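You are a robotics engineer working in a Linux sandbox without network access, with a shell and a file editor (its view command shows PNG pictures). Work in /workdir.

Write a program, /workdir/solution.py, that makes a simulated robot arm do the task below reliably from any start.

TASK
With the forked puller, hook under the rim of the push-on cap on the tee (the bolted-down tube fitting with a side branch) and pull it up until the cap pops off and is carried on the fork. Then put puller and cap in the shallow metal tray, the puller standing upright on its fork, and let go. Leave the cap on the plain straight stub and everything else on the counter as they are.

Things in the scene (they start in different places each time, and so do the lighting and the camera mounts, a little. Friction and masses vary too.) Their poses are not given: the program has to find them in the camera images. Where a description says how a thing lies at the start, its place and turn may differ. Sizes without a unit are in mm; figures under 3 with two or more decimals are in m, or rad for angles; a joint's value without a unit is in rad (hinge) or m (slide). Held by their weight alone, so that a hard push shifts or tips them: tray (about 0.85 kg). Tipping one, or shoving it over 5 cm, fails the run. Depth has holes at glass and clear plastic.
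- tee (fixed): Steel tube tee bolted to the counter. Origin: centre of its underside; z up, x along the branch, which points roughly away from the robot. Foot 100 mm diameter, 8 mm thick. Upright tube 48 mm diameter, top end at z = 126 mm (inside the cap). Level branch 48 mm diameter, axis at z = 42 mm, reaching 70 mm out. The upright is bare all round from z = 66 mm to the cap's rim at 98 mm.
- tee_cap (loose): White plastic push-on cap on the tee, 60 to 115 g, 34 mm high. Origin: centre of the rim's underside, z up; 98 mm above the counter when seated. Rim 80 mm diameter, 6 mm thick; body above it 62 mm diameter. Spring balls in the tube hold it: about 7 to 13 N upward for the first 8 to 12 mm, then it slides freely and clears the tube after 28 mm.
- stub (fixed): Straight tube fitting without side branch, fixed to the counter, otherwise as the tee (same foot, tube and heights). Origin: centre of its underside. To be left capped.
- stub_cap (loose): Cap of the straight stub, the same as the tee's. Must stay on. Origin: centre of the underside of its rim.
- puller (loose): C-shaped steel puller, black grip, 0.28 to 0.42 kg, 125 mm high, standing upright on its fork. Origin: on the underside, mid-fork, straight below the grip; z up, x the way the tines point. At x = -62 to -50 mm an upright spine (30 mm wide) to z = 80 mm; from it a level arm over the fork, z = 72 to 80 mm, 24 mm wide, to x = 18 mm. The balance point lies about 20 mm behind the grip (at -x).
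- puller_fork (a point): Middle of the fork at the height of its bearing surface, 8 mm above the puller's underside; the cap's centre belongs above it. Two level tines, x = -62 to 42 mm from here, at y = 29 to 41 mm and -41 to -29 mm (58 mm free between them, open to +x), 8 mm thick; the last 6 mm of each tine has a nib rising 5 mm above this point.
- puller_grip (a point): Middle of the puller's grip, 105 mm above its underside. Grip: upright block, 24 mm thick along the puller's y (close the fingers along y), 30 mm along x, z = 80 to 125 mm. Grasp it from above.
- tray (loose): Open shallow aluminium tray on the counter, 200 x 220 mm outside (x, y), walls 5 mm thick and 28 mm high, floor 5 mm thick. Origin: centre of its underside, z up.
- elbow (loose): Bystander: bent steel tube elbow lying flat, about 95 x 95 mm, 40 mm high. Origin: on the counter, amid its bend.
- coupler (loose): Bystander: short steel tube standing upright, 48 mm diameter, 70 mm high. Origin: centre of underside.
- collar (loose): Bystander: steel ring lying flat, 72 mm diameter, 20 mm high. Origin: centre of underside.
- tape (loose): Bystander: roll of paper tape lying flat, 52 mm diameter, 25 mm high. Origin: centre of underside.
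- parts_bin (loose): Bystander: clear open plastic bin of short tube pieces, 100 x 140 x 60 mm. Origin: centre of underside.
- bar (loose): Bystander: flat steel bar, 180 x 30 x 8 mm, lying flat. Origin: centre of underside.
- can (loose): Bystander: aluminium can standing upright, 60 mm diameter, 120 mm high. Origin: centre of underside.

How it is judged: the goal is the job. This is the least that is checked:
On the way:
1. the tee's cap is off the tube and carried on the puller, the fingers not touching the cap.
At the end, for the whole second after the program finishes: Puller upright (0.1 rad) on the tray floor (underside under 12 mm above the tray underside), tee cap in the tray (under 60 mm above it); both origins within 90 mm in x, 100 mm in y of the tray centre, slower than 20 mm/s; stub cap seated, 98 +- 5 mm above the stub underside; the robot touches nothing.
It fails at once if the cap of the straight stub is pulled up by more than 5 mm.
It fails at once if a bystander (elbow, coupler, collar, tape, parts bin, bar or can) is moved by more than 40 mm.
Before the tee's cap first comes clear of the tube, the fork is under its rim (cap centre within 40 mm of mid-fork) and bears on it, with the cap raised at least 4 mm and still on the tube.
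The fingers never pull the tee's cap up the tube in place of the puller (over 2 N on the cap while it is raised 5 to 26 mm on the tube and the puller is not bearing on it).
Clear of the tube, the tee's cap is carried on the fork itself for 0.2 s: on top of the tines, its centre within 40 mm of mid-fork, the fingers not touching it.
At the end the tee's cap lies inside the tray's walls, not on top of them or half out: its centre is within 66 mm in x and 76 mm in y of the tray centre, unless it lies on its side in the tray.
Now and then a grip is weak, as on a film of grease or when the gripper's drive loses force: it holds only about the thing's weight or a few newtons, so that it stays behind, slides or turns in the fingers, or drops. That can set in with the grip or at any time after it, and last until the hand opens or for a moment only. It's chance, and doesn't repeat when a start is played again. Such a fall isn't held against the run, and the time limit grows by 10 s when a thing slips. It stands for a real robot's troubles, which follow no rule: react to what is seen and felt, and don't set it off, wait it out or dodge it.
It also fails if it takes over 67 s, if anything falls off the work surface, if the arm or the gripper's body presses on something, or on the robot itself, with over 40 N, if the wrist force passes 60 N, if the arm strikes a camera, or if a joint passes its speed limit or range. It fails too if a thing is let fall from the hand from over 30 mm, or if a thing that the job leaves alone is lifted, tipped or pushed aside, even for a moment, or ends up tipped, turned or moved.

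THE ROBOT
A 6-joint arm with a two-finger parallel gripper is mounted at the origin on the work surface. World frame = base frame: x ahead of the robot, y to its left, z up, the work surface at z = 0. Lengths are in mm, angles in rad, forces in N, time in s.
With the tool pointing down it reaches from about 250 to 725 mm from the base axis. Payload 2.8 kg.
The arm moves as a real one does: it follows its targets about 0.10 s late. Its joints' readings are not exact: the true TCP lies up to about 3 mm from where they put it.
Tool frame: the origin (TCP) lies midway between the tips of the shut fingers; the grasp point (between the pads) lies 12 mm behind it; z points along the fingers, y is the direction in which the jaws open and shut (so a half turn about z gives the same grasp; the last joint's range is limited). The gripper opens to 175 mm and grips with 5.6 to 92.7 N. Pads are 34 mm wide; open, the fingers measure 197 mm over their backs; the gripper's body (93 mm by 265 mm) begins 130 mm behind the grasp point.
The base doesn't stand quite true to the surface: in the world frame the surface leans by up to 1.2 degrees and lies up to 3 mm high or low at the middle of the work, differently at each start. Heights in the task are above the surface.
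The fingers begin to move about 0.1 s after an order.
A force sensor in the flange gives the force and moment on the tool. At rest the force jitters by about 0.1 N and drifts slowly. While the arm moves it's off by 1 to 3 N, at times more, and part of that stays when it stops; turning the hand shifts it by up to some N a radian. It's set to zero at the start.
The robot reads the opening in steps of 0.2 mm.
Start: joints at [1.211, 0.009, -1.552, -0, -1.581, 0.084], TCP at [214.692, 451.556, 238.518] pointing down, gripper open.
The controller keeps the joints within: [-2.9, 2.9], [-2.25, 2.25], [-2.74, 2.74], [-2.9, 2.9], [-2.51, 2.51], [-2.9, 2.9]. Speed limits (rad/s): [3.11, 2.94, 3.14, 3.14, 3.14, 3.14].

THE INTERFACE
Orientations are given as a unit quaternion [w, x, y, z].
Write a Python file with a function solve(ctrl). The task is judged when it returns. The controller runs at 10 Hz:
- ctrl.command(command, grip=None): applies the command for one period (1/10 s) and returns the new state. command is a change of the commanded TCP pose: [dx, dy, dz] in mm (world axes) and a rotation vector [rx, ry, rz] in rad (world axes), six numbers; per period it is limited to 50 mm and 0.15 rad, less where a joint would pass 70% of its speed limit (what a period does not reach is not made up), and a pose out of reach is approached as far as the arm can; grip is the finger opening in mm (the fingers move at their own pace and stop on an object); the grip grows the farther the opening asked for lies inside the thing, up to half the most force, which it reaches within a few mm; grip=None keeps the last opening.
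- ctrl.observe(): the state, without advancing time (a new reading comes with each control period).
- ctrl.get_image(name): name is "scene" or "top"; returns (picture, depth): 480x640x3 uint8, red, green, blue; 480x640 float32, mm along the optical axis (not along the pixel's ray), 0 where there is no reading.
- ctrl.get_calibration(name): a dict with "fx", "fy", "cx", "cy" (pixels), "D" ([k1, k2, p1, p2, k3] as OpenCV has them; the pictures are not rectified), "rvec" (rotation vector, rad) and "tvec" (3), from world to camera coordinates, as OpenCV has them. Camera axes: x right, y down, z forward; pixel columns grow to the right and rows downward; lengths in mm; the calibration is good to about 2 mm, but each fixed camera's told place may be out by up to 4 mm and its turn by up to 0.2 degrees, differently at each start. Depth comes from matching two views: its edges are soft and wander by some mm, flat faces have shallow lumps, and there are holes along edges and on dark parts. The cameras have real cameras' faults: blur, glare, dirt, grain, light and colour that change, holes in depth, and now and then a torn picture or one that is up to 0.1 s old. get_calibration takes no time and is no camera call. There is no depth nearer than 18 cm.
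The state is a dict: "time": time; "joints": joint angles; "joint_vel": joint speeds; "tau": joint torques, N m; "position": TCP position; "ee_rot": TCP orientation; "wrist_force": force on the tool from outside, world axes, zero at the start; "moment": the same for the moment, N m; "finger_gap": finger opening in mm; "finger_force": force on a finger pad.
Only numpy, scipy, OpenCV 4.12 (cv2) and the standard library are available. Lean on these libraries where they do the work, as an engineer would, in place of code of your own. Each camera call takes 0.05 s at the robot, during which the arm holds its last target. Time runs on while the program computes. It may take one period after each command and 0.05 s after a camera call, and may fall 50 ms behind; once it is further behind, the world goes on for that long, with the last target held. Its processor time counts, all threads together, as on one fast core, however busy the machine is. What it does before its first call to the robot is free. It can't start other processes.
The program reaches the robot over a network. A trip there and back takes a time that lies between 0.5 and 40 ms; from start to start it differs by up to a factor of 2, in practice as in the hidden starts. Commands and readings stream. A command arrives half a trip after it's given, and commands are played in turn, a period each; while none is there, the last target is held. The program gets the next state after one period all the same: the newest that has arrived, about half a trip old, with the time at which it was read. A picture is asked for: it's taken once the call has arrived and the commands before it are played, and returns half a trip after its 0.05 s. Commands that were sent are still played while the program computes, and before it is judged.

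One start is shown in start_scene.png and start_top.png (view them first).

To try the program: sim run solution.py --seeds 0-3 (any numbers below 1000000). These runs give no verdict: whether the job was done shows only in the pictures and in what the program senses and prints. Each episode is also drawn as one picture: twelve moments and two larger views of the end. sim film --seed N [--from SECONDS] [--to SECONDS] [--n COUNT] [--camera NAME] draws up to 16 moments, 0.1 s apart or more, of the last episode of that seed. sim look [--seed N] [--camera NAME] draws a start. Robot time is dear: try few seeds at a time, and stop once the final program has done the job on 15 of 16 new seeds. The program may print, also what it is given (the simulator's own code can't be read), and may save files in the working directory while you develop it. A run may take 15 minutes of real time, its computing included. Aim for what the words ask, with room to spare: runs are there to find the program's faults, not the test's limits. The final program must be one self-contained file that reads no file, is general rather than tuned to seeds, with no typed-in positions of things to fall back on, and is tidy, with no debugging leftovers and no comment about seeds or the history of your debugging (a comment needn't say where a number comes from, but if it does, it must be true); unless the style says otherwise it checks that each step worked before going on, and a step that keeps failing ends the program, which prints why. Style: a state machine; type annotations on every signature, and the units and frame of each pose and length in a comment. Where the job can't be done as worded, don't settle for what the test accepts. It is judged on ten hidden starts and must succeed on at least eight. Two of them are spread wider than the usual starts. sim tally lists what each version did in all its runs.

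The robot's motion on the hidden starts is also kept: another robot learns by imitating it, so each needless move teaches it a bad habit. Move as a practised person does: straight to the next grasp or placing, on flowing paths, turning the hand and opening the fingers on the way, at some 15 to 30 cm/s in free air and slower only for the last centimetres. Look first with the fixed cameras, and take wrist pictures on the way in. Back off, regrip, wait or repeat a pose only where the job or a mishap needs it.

View /workdir/start_scene.png

View /workdir/start_top.png

```bash
cd /workdir; ls -la; sim --help; sim run --help; sim look --help; sim film --help; nproc; python3 -V
```

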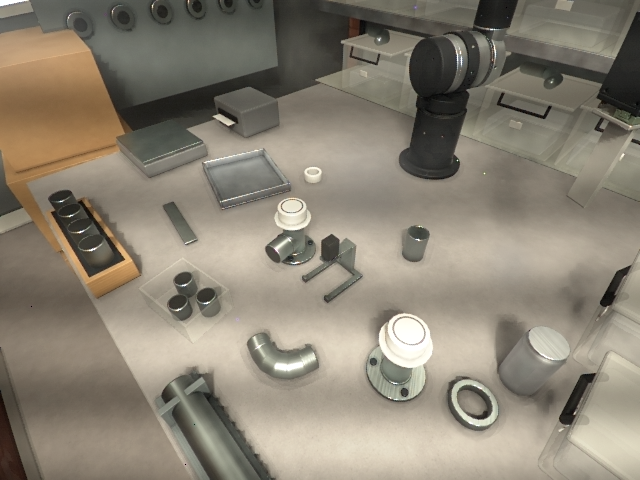

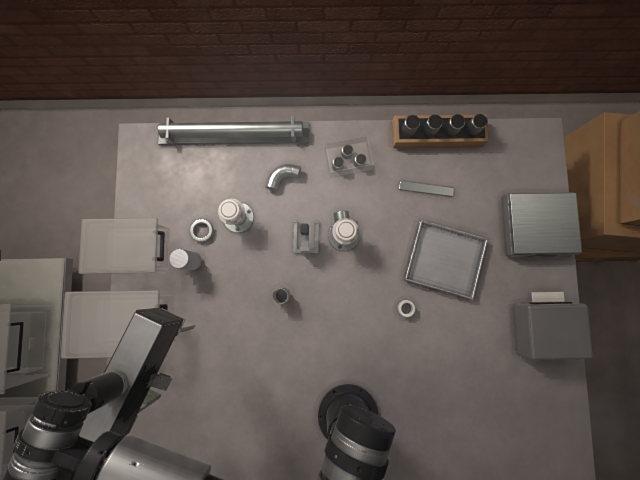

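```text
total 688
drwxr-xr-x  3 agent agent   4096 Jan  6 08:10 .
drwxr-xr-x 23 root  root    4096 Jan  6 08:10 ..
drwxr-xr-x  2 agent agent   4096 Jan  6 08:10 pics
-rw-r--r--  1 agent agent 401185 Jan  1  1970 start_scene.png
-rw-r--r--  1 agent agent 288729 Jan  1  1970 start_top.png
usage: sim [-h] {run,look,film,tally} ...

positional arguments:
  {run,look,film,tally}

options:
  -h, --help            show this help message and exit
usage: sim run [-h] [--seeds SEEDS] [--film] program

positional arguments:
  program

options:
  -h, --help     show this help message and exit
  --seeds SEEDS
  --film
usage: sim look [-h] [--seed SEED] [--camera CAMERA]

options:
  -h, --help       show this help message and exit
  --seed SEED
  --camera CAMERA
usage: sim film [-h] [--seed SEED] [--from START] [--to STOP] [--n N]
                [--camera CAMERA]

options:
  -h, --help       show this help message and exit
  --seed SEED
  --from START
  --to STOP
  --n N
  --camera CAMERA
4
Python 3.13.15
```

```bash
cd /workdir; mkdir -p data; cat > cap.py <<'E'
import numpy as np, pickle, os, time
def solve(ctrl):
    d={'state':ctrl.observe()}
    for n in ('scene','top'):
        d[n]=[ctrl.get_image(n) for _ in range(3)]
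        d[n+'_cal']=ctrl.get_calibration(n)
    k=len(os.listdir('data'))
    pickle.dump(d,open(f'data/c{k}.pkl','wb'))
    print(k,d['state'],d['scene_cal'],d['top_cal'],ctrl.observe()['time'])
E
time sim run cap.py --seeds 0-7; ls data pics
```

```text
seed 0: ran (1.62 s)
  peaks (forces smoothed over 0.04 s; joint_speed as a share of its limit): {'wrist_N': 0.03, 'joint_speed': 0.0}
  printed:
    2 {'time': 0.0, 'joints': array([ 1.21058559e+00,  8.92553959e-03, -1.55297174e+00,  1.20577767e-04,
           -1.58089530e+00,  8.35599437e-02]), 'joint_vel': array([ 0.00031536, -0.00044808, -0.00177761, -0.00036689, -0.00102458,
           -0.00034688]), 'tau': array([-1.08054334e-02, -2.62495483e+01,  2.56401615e+01, -1.29821442e+00,
           -4.57385662e-02,  2.41483405e-02]), 'position': array([214.53609775, 451.26145966, 237.91776885]), 'ee_rot': array([ 3.13591334e-04,  8.45383464e-01,  5.34159560e-01, -5.15026635e-04]), 'wrist_force': array([0., 0., 0.]), 'moment': array([-8.73128462e-05, -1.22851964e-03,  7.43144307e-04]), 'finger_force': 0.0, 'finger_gap': 174.988} {'fx': 339.01, 'fy': 338.1, 'cx': 316.53, 'cy': 232.51, 'D': array([ 0.057, -0.05 ,  0.   ,  0.   ,  0.   ]), 'rvec': array([ 0.9876562 ,  2.44280086, -1.03649948]), 'tvec': array([ 339.04833724, -216.67436698, 1080.737475  ])} {'fx': 381.9, 'fy': 381.9, 'cx': 325.7, 'cy': 241.8, 'D': array([0., 0., 0., 0., 0.]), 'rvec': array([ 2.15789645, -2.13282576,  0.13382767]), 'tvec': array([  49.77854022,  539.97398527, 1171.9307332 ])} 0.3167
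seed 1: ran (1.61 s)
  peaks (forces smoothed over 0.04 s; joint_speed as a share of its limit): {'wrist_N': 0.03, 'joint_speed': 0.0}
  printed:
    3 {'time': 0.0, 'joints': array([ 1.21061036e+00,  8.92647716e-03, -1.55299951e+00,  1.06708819e-04,
           -1.58090120e+00,  8.36093415e-02]), 'joint_vel': array([-3.34025943e-04,  2.08617071e-04, -1.00818272e-03, -7.03915705e-05,
            8.83845730e-04,  9.19189944e-04]), 'tau': array([ -0.38109786, -33.29582555,  25.7438886 ,  -1.69527042,
             0.10297726,   0.05615387]), 'position': array([214.52539669, 451.2520289 , 237.90426315]), 'ee_rot': array([ 3.29573707e-04,  8.45390068e-01,  5.34149088e-01, -5.24638458e-04]), 'wrist_force': array([0., 0., 0.]), 'moment': array([0.01423924, 0.00949228, 0.0053655 ]), 'finger_force': 0.0, 'finger_gap': 174.988} {'fx': 339.01, 'fy': 338.1, 'cx': 316.53, 'cy': 232.51, 'D': array([ 0.057, -0.05 ,  0.   ,  0.   ,  0.   ]), 'rvec': array([ 0.93217103,  2.49493064, -1.06866933]), 'tvec': array([ 382.36527867, -224.53056732, 1063.7473358 ])} {'fx': 381.9, 'fy': 381.9, 'cx': 325.7, 'cy': 241.8, 'D': array([0., 0., 0., 0., 0.]), 'rvec': array([ 2.18774129, -2.15221388,  0.16453424]), 'tvec': array([  35.64662989,  545.4038662 , 1161.12327803])} 0.3083
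seed 2: ran (1.62 s)
  peaks (forces smoothed over 0.04 s; joint_speed as a share of its limit): {'wrist_N': 0.03, 'joint_speed': 0.0}
  printed:
    0 {'time': 0.0, 'joints': array([ 1.21062774e+00,  8.94082259e-03, -1.55298542e+00,  1.17536790e-04,
           -1.58090792e+00,  8.36242847e-02]), 'joint_vel': array([-0.00049434, -0.00037423,  0.00062909,  0.00026544,  0.001435  ,
           -0.00110174]), 'tau': array([  0.08266757, -34.42492799,  25.61886743,  -1.62347064,
            -0.05912326,  -0.0434285 ]), 'position': array([214.514213  , 451.25937731, 237.90355177]), 'ee_rot': array([ 3.27364059e-04,  8.45389390e-01,  5.34150158e-01, -5.30677418e-04]), 'wrist_force': array([0., 0., 0.]), 'moment': array([-0.00021859,  0.00206865,  0.00155996]), 'finger_force': 0.0, 'finger_gap': 174.988} {'fx': 339.01, 'fy': 338.1, 'cx': 316.53, 'cy': 232.51, 'D': array([ 0.057, -0.05 ,  0.   ,  0.   ,  0.   ]), 'rvec': array([ 0.8995124 ,  2.49285525, -1.05551644]), 'tvec': array([ 365.2341864 , -197.3318173 , 1058.95038491])} {'fx': 381.9, 'fy': 381.9, 'cx': 325.7, 'cy': 241.8, 'D': array([0., 0., 0., 0., 0.]), 'rvec': array([ 2.12935972, -2.12990916,  0.09924562]), 'tvec': array([  82.4925204 ,  530.69873413, 1149.06366814])} 0.3167
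seed 3: ran (1.61 s)
  peaks (forces smoothed over 0.04 s; joint_speed as a share of its limit): {'wrist_N': 0.03, 'joint_speed': 0.0}
  printed:
    1 {'time': 0.0, 'joints': array([ 1.21060243e+00,  8.93622609e-03, -1.55300404e+00,  1.07334345e-04,
           -1.58086373e+00,  8.35995449e-02]), 'joint_vel': array([-0.00066696,  0.00049657,  0.0002048 ,  0.00060449, -0.00032909,
           -0.00076473]), 'tau': array([ 4.91821194e-01, -3.44159549e+01,  2.56106119e+01, -1.13212829e+00,
           -2.19350996e-02, -8.60511814e-03]), 'position': array([214.53329191, 451.26251214, 237.8971184 ]), 'ee_rot': array([ 3.22329306e-04,  8.45389575e-01,  5.34149883e-01, -5.15579211e-04]), 'wrist_force': array([0., 0., 0.]), 'moment': array([-0.01120976,  0.00175576,  0.00854549]), 'finger_force': 0.0, 'finger_gap': 174.988} {'fx': 339.01, 'fy': 338.1, 'cx': 316.53, 'cy': 232.51, 'D': array([ 0.057, -0.05 ,  0.   ,  0.   ,  0.   ]), 'rvec': array([ 0.92509497,  2.48219094, -1.10957984]), 'tvec': array([ 382.80717352, -183.85889842, 1063.32414119])} {'fx': 381.9, 'fy': 381.9, 'cx': 325.7, 'cy': 241.8, 'D': array([0., 0., 0., 0., 0.]), 'rvec': array([ 2.1715505 , -2.14066192,  0.11167001]), 'tvec': array([  44.52234311,  518.44667179, 1190.49723896])} 0.3083
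seed 4: ran (1.61 s)
  peaks (forces smoothed over 0.04 s; joint_speed as a share of its limit): {'wrist_N': 0.02, 'joint_speed': 0.0}
  printed:
    6 {'time': 0.0, 'joints': array([ 1.21061256e+00,  8.93196935e-03, -1.55299272e+00,  1.34075028e-04,
           -1.58089735e+00,  8.35981705e-02]), 'joint_vel': array([-6.56955982e-05,  3.07285941e-04, -4.15680519e-04, -7.52574187e-04,
           -4.24713485e-04,  3.68940357e-04]), 'tau': array([-2.68459808e-01, -2.57344304e+01,  2.57016458e+01, -1.30141467e+00,
           -9.43472472e-03, -3.30347552e-02]), 'position': array([214.51540505, 451.26019998, 237.90350936]), 'ee_rot': array([ 3.17101412e-04,  8.45386428e-01,  5.34154851e-01, -5.30832828e-04]), 'wrist_force': array([0., 0., 0.]), 'moment': array([ 0.00198853, -0.0037192 ,  0.01740405]), 'finger_force': 0.0, 'finger_gap': 174.988} {'fx': 339.01, 'fy': 338.1, 'cx': 316.53, 'cy': 232.51, 'D': array([ 0.057, -0.05 ,  0.   ,  0.   ,  0.   ]), 'rvec': array([ 0.95684124,  2.36852093, -1.12524741]), 'tvec': array([ 327.17948117, -153.94570187, 1110.28999642])} {'fx': 381.9, 'fy': 381.9, 'cx': 325.7, 'cy': 241.8, 'D': array([0., 0., 0., 0., 0.]), 'rvec': array([ 2.13012437, -2.18587613,  0.13626006]), 'tvec': array([  60.31283851,  557.1738647 , 1185.18477683])} 0.3083
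seed 5: ran (1.61 s)
  peaks (forces smoothed over 0.04 s; joint_speed as a share of its limit): {'wrist_N': 0.04, 'joint_speed': 0.0}
  printed:
    5 {'time': 0.0, 'joints': array([ 1.21061288e+00,  8.92722377e-03, -1.55299538e+00,  8.89246384e-05,
           -1.58087915e+00,  8.35746679e-02]), 'joint_vel': array([ 0.00029615,  0.00112395, -0.00035877, -0.00077452, -0.0001131 ,
            0.00010137]), 'tau': array([ -0.03731138, -26.75822922,  25.53585839,  -1.25793735,
            -0.13746889,   0.02810952]), 'position': array([214.53476586, 451.25993039, 237.90682293]), 'ee_rot': array([ 3.28990276e-04,  8.45380188e-01,  5.34164741e-01, -5.09133886e-04]), 'wrist_force': array([0., 0., 0.]), 'moment': array([-0.01674949, -0.00589098, -0.00142897]), 'finger_force': 0.0, 'finger_gap': 174.988} {'fx': 339.01, 'fy': 338.1, 'cx': 316.53, 'cy': 232.51, 'D': array([ 0.057, -0.05 ,  0.   ,  0.   ,  0.   ]), 'rvec': array([ 0.92997953,  2.44913718, -1.09114685]), 'tvec': array([ 377.73658271, -184.76317464, 1087.82274074])} {'fx': 381.9, 'fy': 381.9, 'cx': 325.7, 'cy': 241.8, 'D': array([0., 0., 0., 0., 0.]), 'rvec': array([ 2.14437632, -2.15785795,  0.12397013]), 'tvec': array([  49.2309337 ,  533.33419719, 1188.33651628])} 0.3083
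seed 6: ran (1.61 s)
  peaks (forces smoothed over 0.04 s; joint_speed as a share of its limit): {'wrist_N': 0.02, 'joint_speed': 0.0}
  printed:
    4 {'time': 0.0, 'joints': array([ 1.21058936e+00,  8.91268329e-03, -1.55299752e+00,  1.13058599e-04,
           -1.58092457e+00,  8.36211332e-02]), 'joint_vel': array([-0.00034572,  0.00094033,  0.00044231, -0.00059094, -0.00128255,
            0.00070619]), 'tau': array([ -0.37877353, -25.9612791 ,  25.68511036,  -1.26789981,
             0.0727016 ,   0.02697441]), 'position': array([214.52963562, 451.240947  , 237.91180724]), 'ee_rot': array([ 3.29325601e-04,  8.45398807e-01,  5.34135252e-01, -5.29580793e-04]), 'wrist_force': array([0., 0., 0.]), 'moment': array([ 0.00207169, -0.01120903,  0.00772904]), 'finger_force': 0.0, 'finger_gap': 174.988} {'fx': 339.01, 'fy': 338.1, 'cx': 316.53, 'cy': 232.51, 'D': array([ 0.057, -0.05 ,  0.   ,  0.   ,  0.   ]), 'rvec': array([ 0.94687271,  2.43251857, -1.06900641]), 'tvec': array([ 339.00758851, -198.76326172, 1102.98654917])} {'fx': 381.9, 'fy': 381.9, 'cx': 325.7, 'cy': 241.8, 'D': array([0., 0., 0., 0., 0.]), 'rvec': array([ 2.17190789, -2.1323976 ,  0.15950296]), 'tvec': array([  36.73306133,  556.65589046, 1151.31140611])} 0.3083
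seed 7: ran (1.61 s)
  peaks (forces smoothed over 0.04 s; joint_speed as a share of its limit): {'wrist_N': 0.04, 'joint_speed': 0.0}
  printed:
    7 {'time': 0.0, 'joints': array([ 1.21058676e+00,  8.94430035e-03, -1.55299970e+00,  7.78871485e-05,
           -1.58088088e+00,  8.35809655e-02]), 'joint_vel': array([-3.69260250e-04,  7.26918857e-05,  1.56828893e-04,  4.63371562e-06,
            7.86240296e-04, -8.00836297e-04]), 'tau': array([  0.21601672, -34.62263111,  25.54497353,  -1.45722357,
            -0.12827489,  -0.08396325]), 'position': array([214.54958471, 451.24963067, 237.89673765]), 'ee_rot': array([ 3.40362879e-04,  8.45388869e-01,  5.34150989e-01, -5.15040833e-04]), 'wrist_force': array([0., 0., 0.]), 'moment': array([ 0.01320899, -0.0046041 , -0.01219592]), 'finger_force': 0.0, 'finger_gap': 174.988} {'fx': 339.01, 'fy': 338.1, 'cx': 316.53, 'cy': 232.51, 'D': array([ 0.057, -0.05 ,  0.   ,  0.   ,  0.   ]), 'rvec': array([ 0.96801681,  2.48564376, -1.06365928]), 'tvec': array([ 366.84811109, -221.24047851, 1035.86841335])} {'fx': 381.9, 'fy': 381.9, 'cx': 325.7, 'cy': 241.8, 'D': array([0., 0., 0., 0., 0.]), 'rvec': array([ 2.15112205, -2.09466233,  0.13914436]), 'tvec': array([  59.7242423 ,  543.81576715, 1149.39949834])} 0.3083
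8 run
data:
c0.pkl
c1.pkl
c2.pkl
c3.pkl
c4.pkl
c5.pkl
c6.pkl
c7.pkl

pics:

real	0m28.709s
user	0m0.035s
sys	0m0.004s
```

```bash
cd /workdir; cat > v.py <<'E'
import pickle,numpy as np,cv2
D=[pickle.load(open(f'data/c{k}.pkl','rb')) for k in range(8)]
for n in('top','scene'):
    im=[d[n][0][0][...,::-1] for d in D]
    if n=='top': im=[cv2.resize(i[90:390,120:560],None,fx=1.2,fy=1.2) for i in im]
    im.append(im[0]*0)
    cv2.imwrite(f'm_{n}.png',np.vstack([np.hstack(im[i*3:i*3+3]) for i in range(3)]))
def cloud(dep,c):
    K=np.array([[c['fx'],0,c['cx']],[0,c['fy'],c['cy']],[0,0,1]])
    u,v=np.meshgrid(np.arange(640),np.arange(480))
    n=cv2.undistortPoints(np.stack([u,v],-1).reshape(-1,1,2).astype(float),K,c['D']).reshape(480,640,2)
    P=np.dstack([n*dep[...,None],dep]);R=cv2.Rodrigues(c['rvec'])[0]
    return (P-c['tvec'])@R
d=D[2];o=[]
for n in('top','scene'):
    dep=d[n][0][1];P=cloud(dep,d[n+'_cal']);c=d[n+'_cal'];print(-cv2.Rodrigues(c['rvec'])[0].T@c['tvec'])
    h=cv2.applyColorMap(np.clip((P[...,2]+15)*255/160,0,255).astype('u1'),cv2.COLORMAP_TURBO);h[dep==0]=0
    sl=np.s_[110:350,150:510] if n=='top' else np.s_[140:420,130:550]
    o.append(np.hstack([cv2.resize(x[sl],(960,640),interpolation=cv2.INTER_NEAREST) for x in(d[n][0][0][...,::-1],h)]))
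cv2.imwrite('d.png',np.vstack(o))
E
python3 v.py; python3 -c "import matplotlib"
```

View /workdir/m_top.png

View /workdir/m_scene.png

View /workdir/d.png

```text
[ 375.20216348   41.02365239 1234.91370051]
[899.40998258 422.74242151 585.01758474]
Traceback (most recent call last):
  File "<string>", line 1, in <module>
    import matplotlib
ModuleNotFoundError: No module named 'matplotlib'
```

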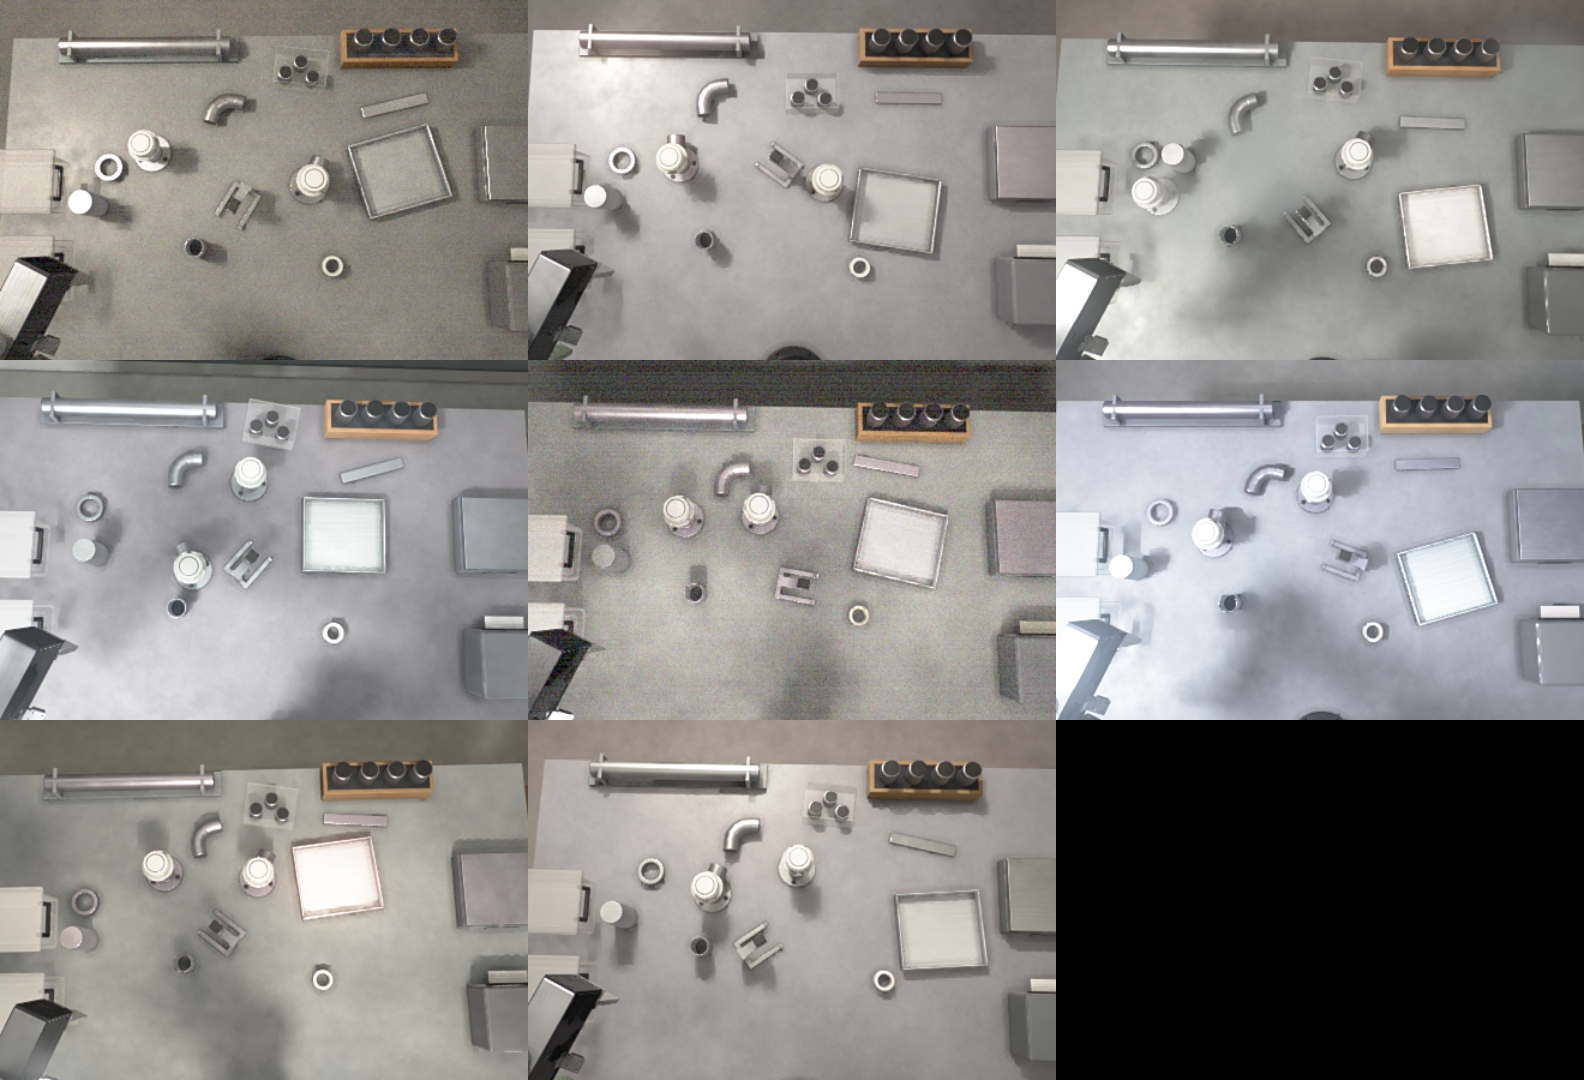

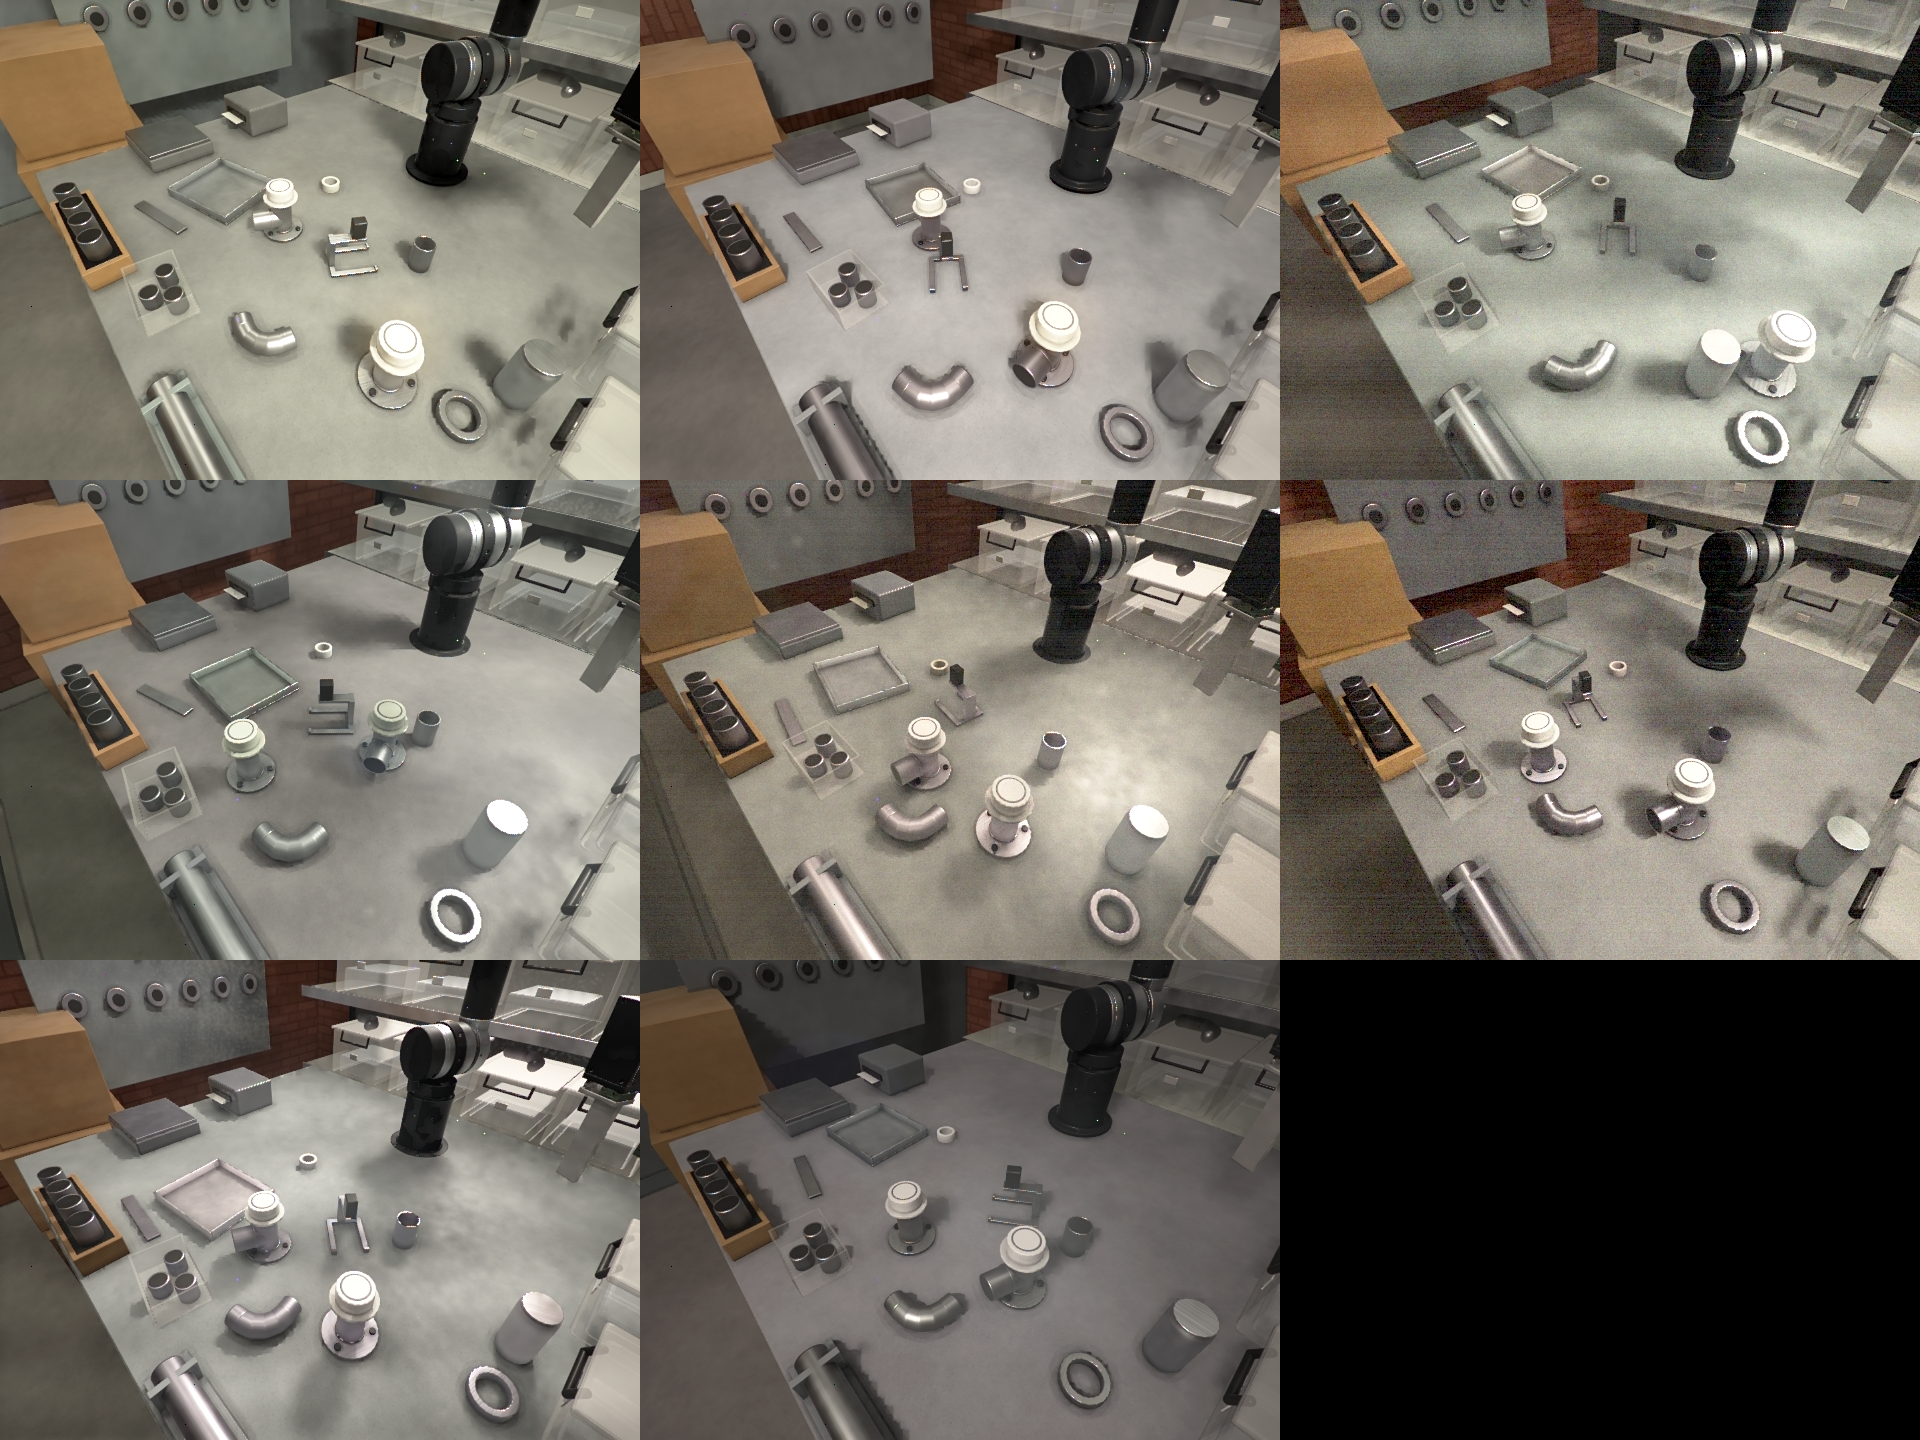

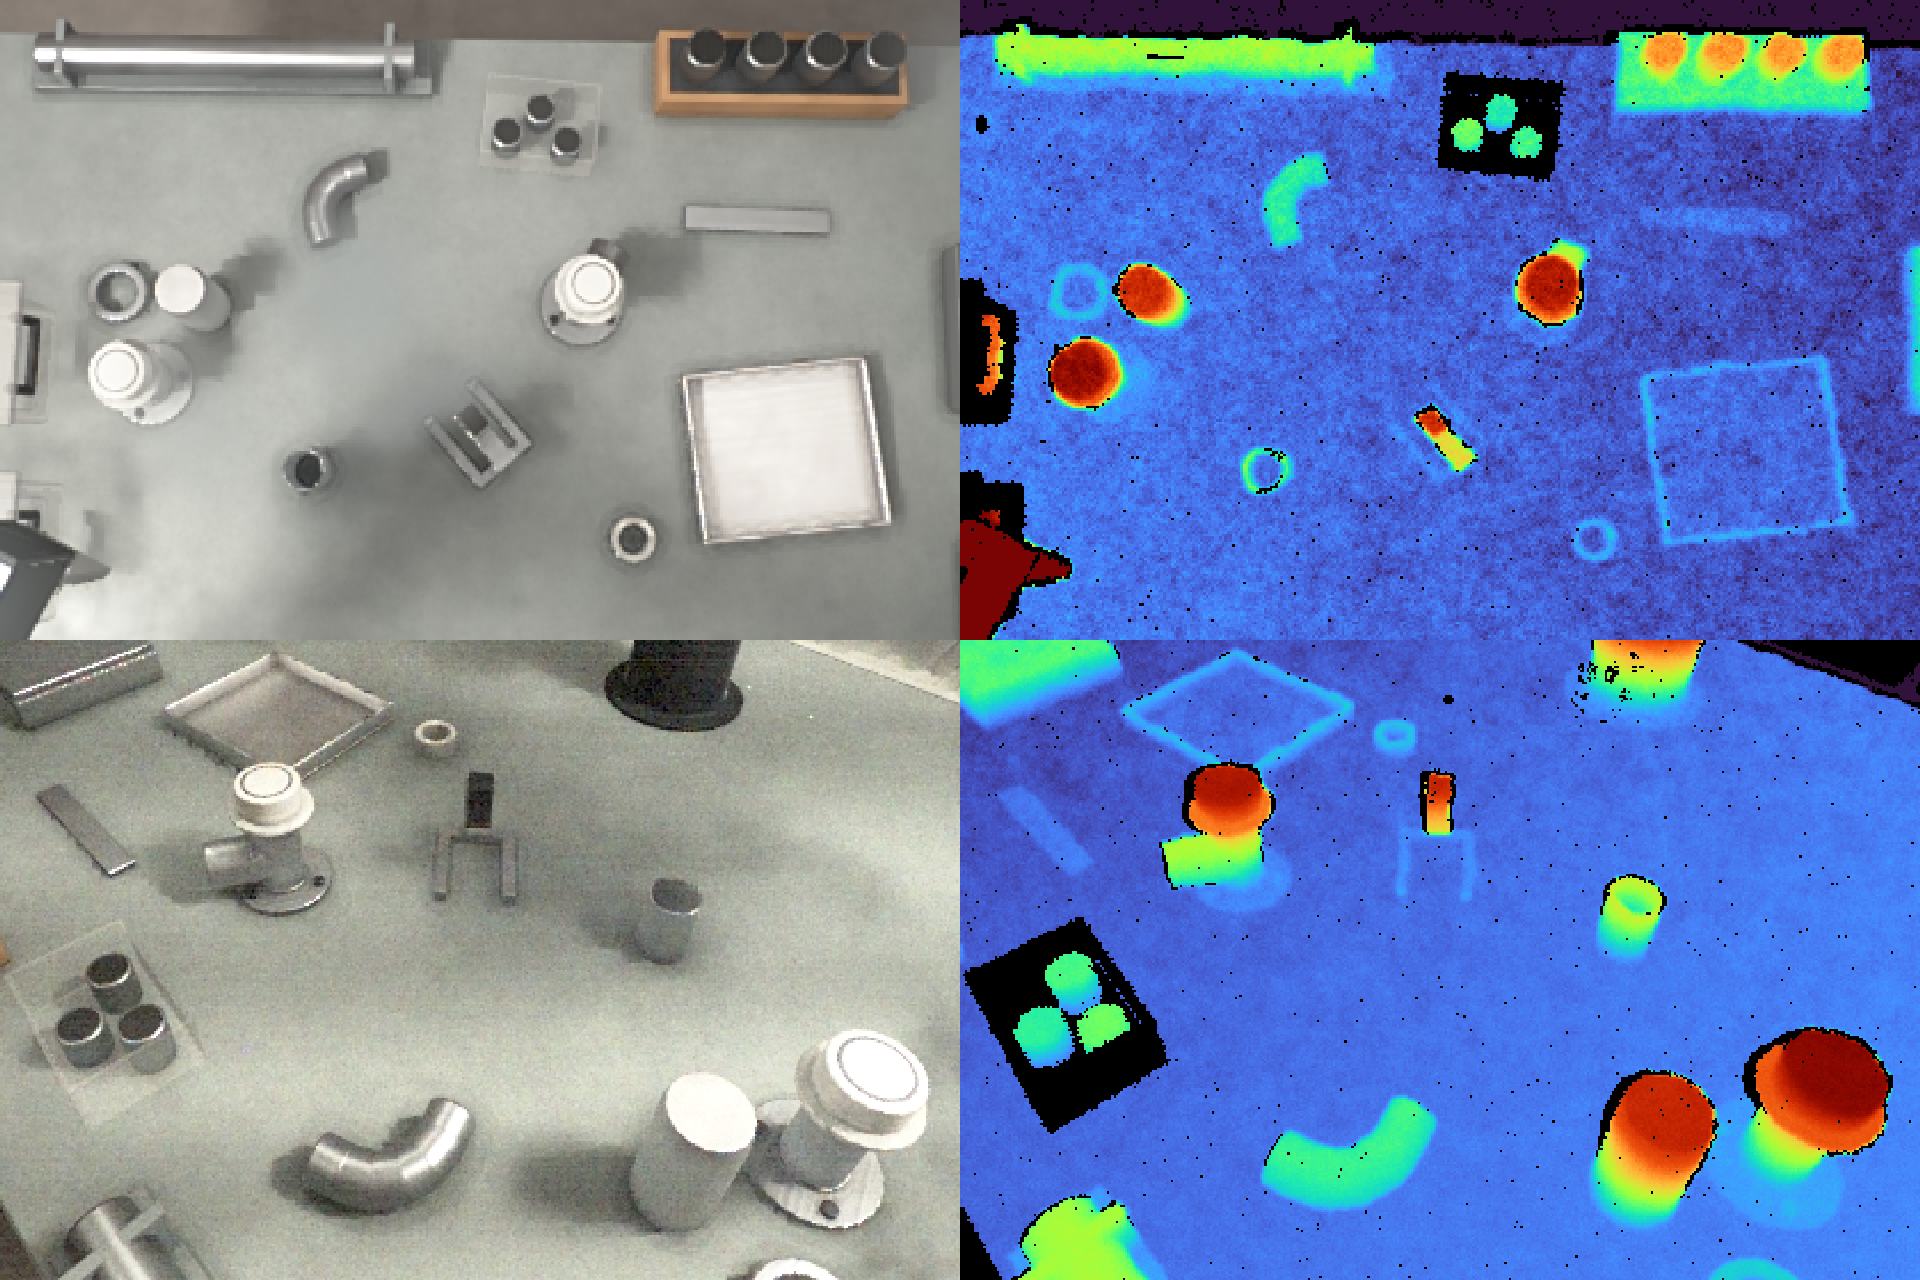

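```bash
cd /workdir; cat > v2.py <<'E'
exec(open('v.py').read().split("for n in('top','scene'):")[0])
exec("def cloud"+open('v.py').read().split("def cloud")[1].split("d=D[2]")[0])
rows=[]
for k,d in enumerate(D):
  row=[]
  for n in('top','scene'):
    deps=np.array([x[1] for x in d[n]]);dep=np.median(deps,0);P=cloud(dep,d[n+'_cal'])
    m=(dep>0)&(P[...,0]>150)&(P[...,0]<750)&(abs(P[...,1])<450)&(abs(P[...,2])<20)
    Q=P[m];w=np.ones(len(Q),bool);A=np.c_[Q[:,0]-450,Q[:,1],np.ones(len(Q))]
    for t in(10,6,4,4,4):
        c=np.linalg.lstsq(A[w],Q[w,2],rcond=None)[0];r=Q[:,2]-A@c;w=abs(r)<t
    print(k,n,np.degrees(c[:2]).round(2),c[2].round(1),'res',r[w].std().round(2),'temporal',(np.median(abs(deps[0]-deps[1])[m])*1.48/1.41).round(2))
    h=P[...,2]-c[0]*(P[...,0]-450)-c[1]*P[...,1]-c[2]
    im=cv2.applyColorMap(np.clip((h+10)*255/20,0,255).astype('u1'),cv2.COLORMAP_TURBO);im[dep==0]=0
    row.append(im)
  rows.append(np.hstack(row))
cv2.imwrite('d.png',np.vstack([rows[0],rows[4],rows[7]]))
E
python3 v2.py
```

View /workdir/d.png

```text
0 top [0.21 0.78] 1.1 res 1.93 temporal 3.2
0 scene [0.09 0.9 ] -0.3 res 1.15 temporal 1.65
1 top [1.06 0.1 ] 0.6 res 1.97 temporal 3.41
1 scene [1.14 0.26] -4.0 res 1.15 temporal 1.68
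2 top [-0.11  0.55] 3.2 res 1.95 temporal 3.33
2 scene [-0.11  0.77] 4.9 res 1.14 temporal 1.68
3 top [-0.87  0.09] -4.4 res 1.93 temporal 3.28
3 scene [-0.9  -0.03] -1.3 res 1.17 temporal 1.67
4 top [-0.68  0.06] 3.2 res 1.93 temporal 3.23
4 scene [-0.8  0.2] 4.4 res 1.2 temporal 1.73
5 top [-0.04  0.93] -4.2 res 1.96 temporal 3.36
5 scene [-0.09  0.85] -0.0 res 1.2 temporal 1.69
6 top [-0.63 -0.19] 1.9 res 1.96 temporal 3.34
6 scene [-0.84 -0.29] 8.3 res 1.19 temporal 1.66
7 top [0.7 0.8] -0.1 res 1.94 temporal 3.25
7 scene [0.39 0.94] 0.8 res 1.1 temporal 1.6
```

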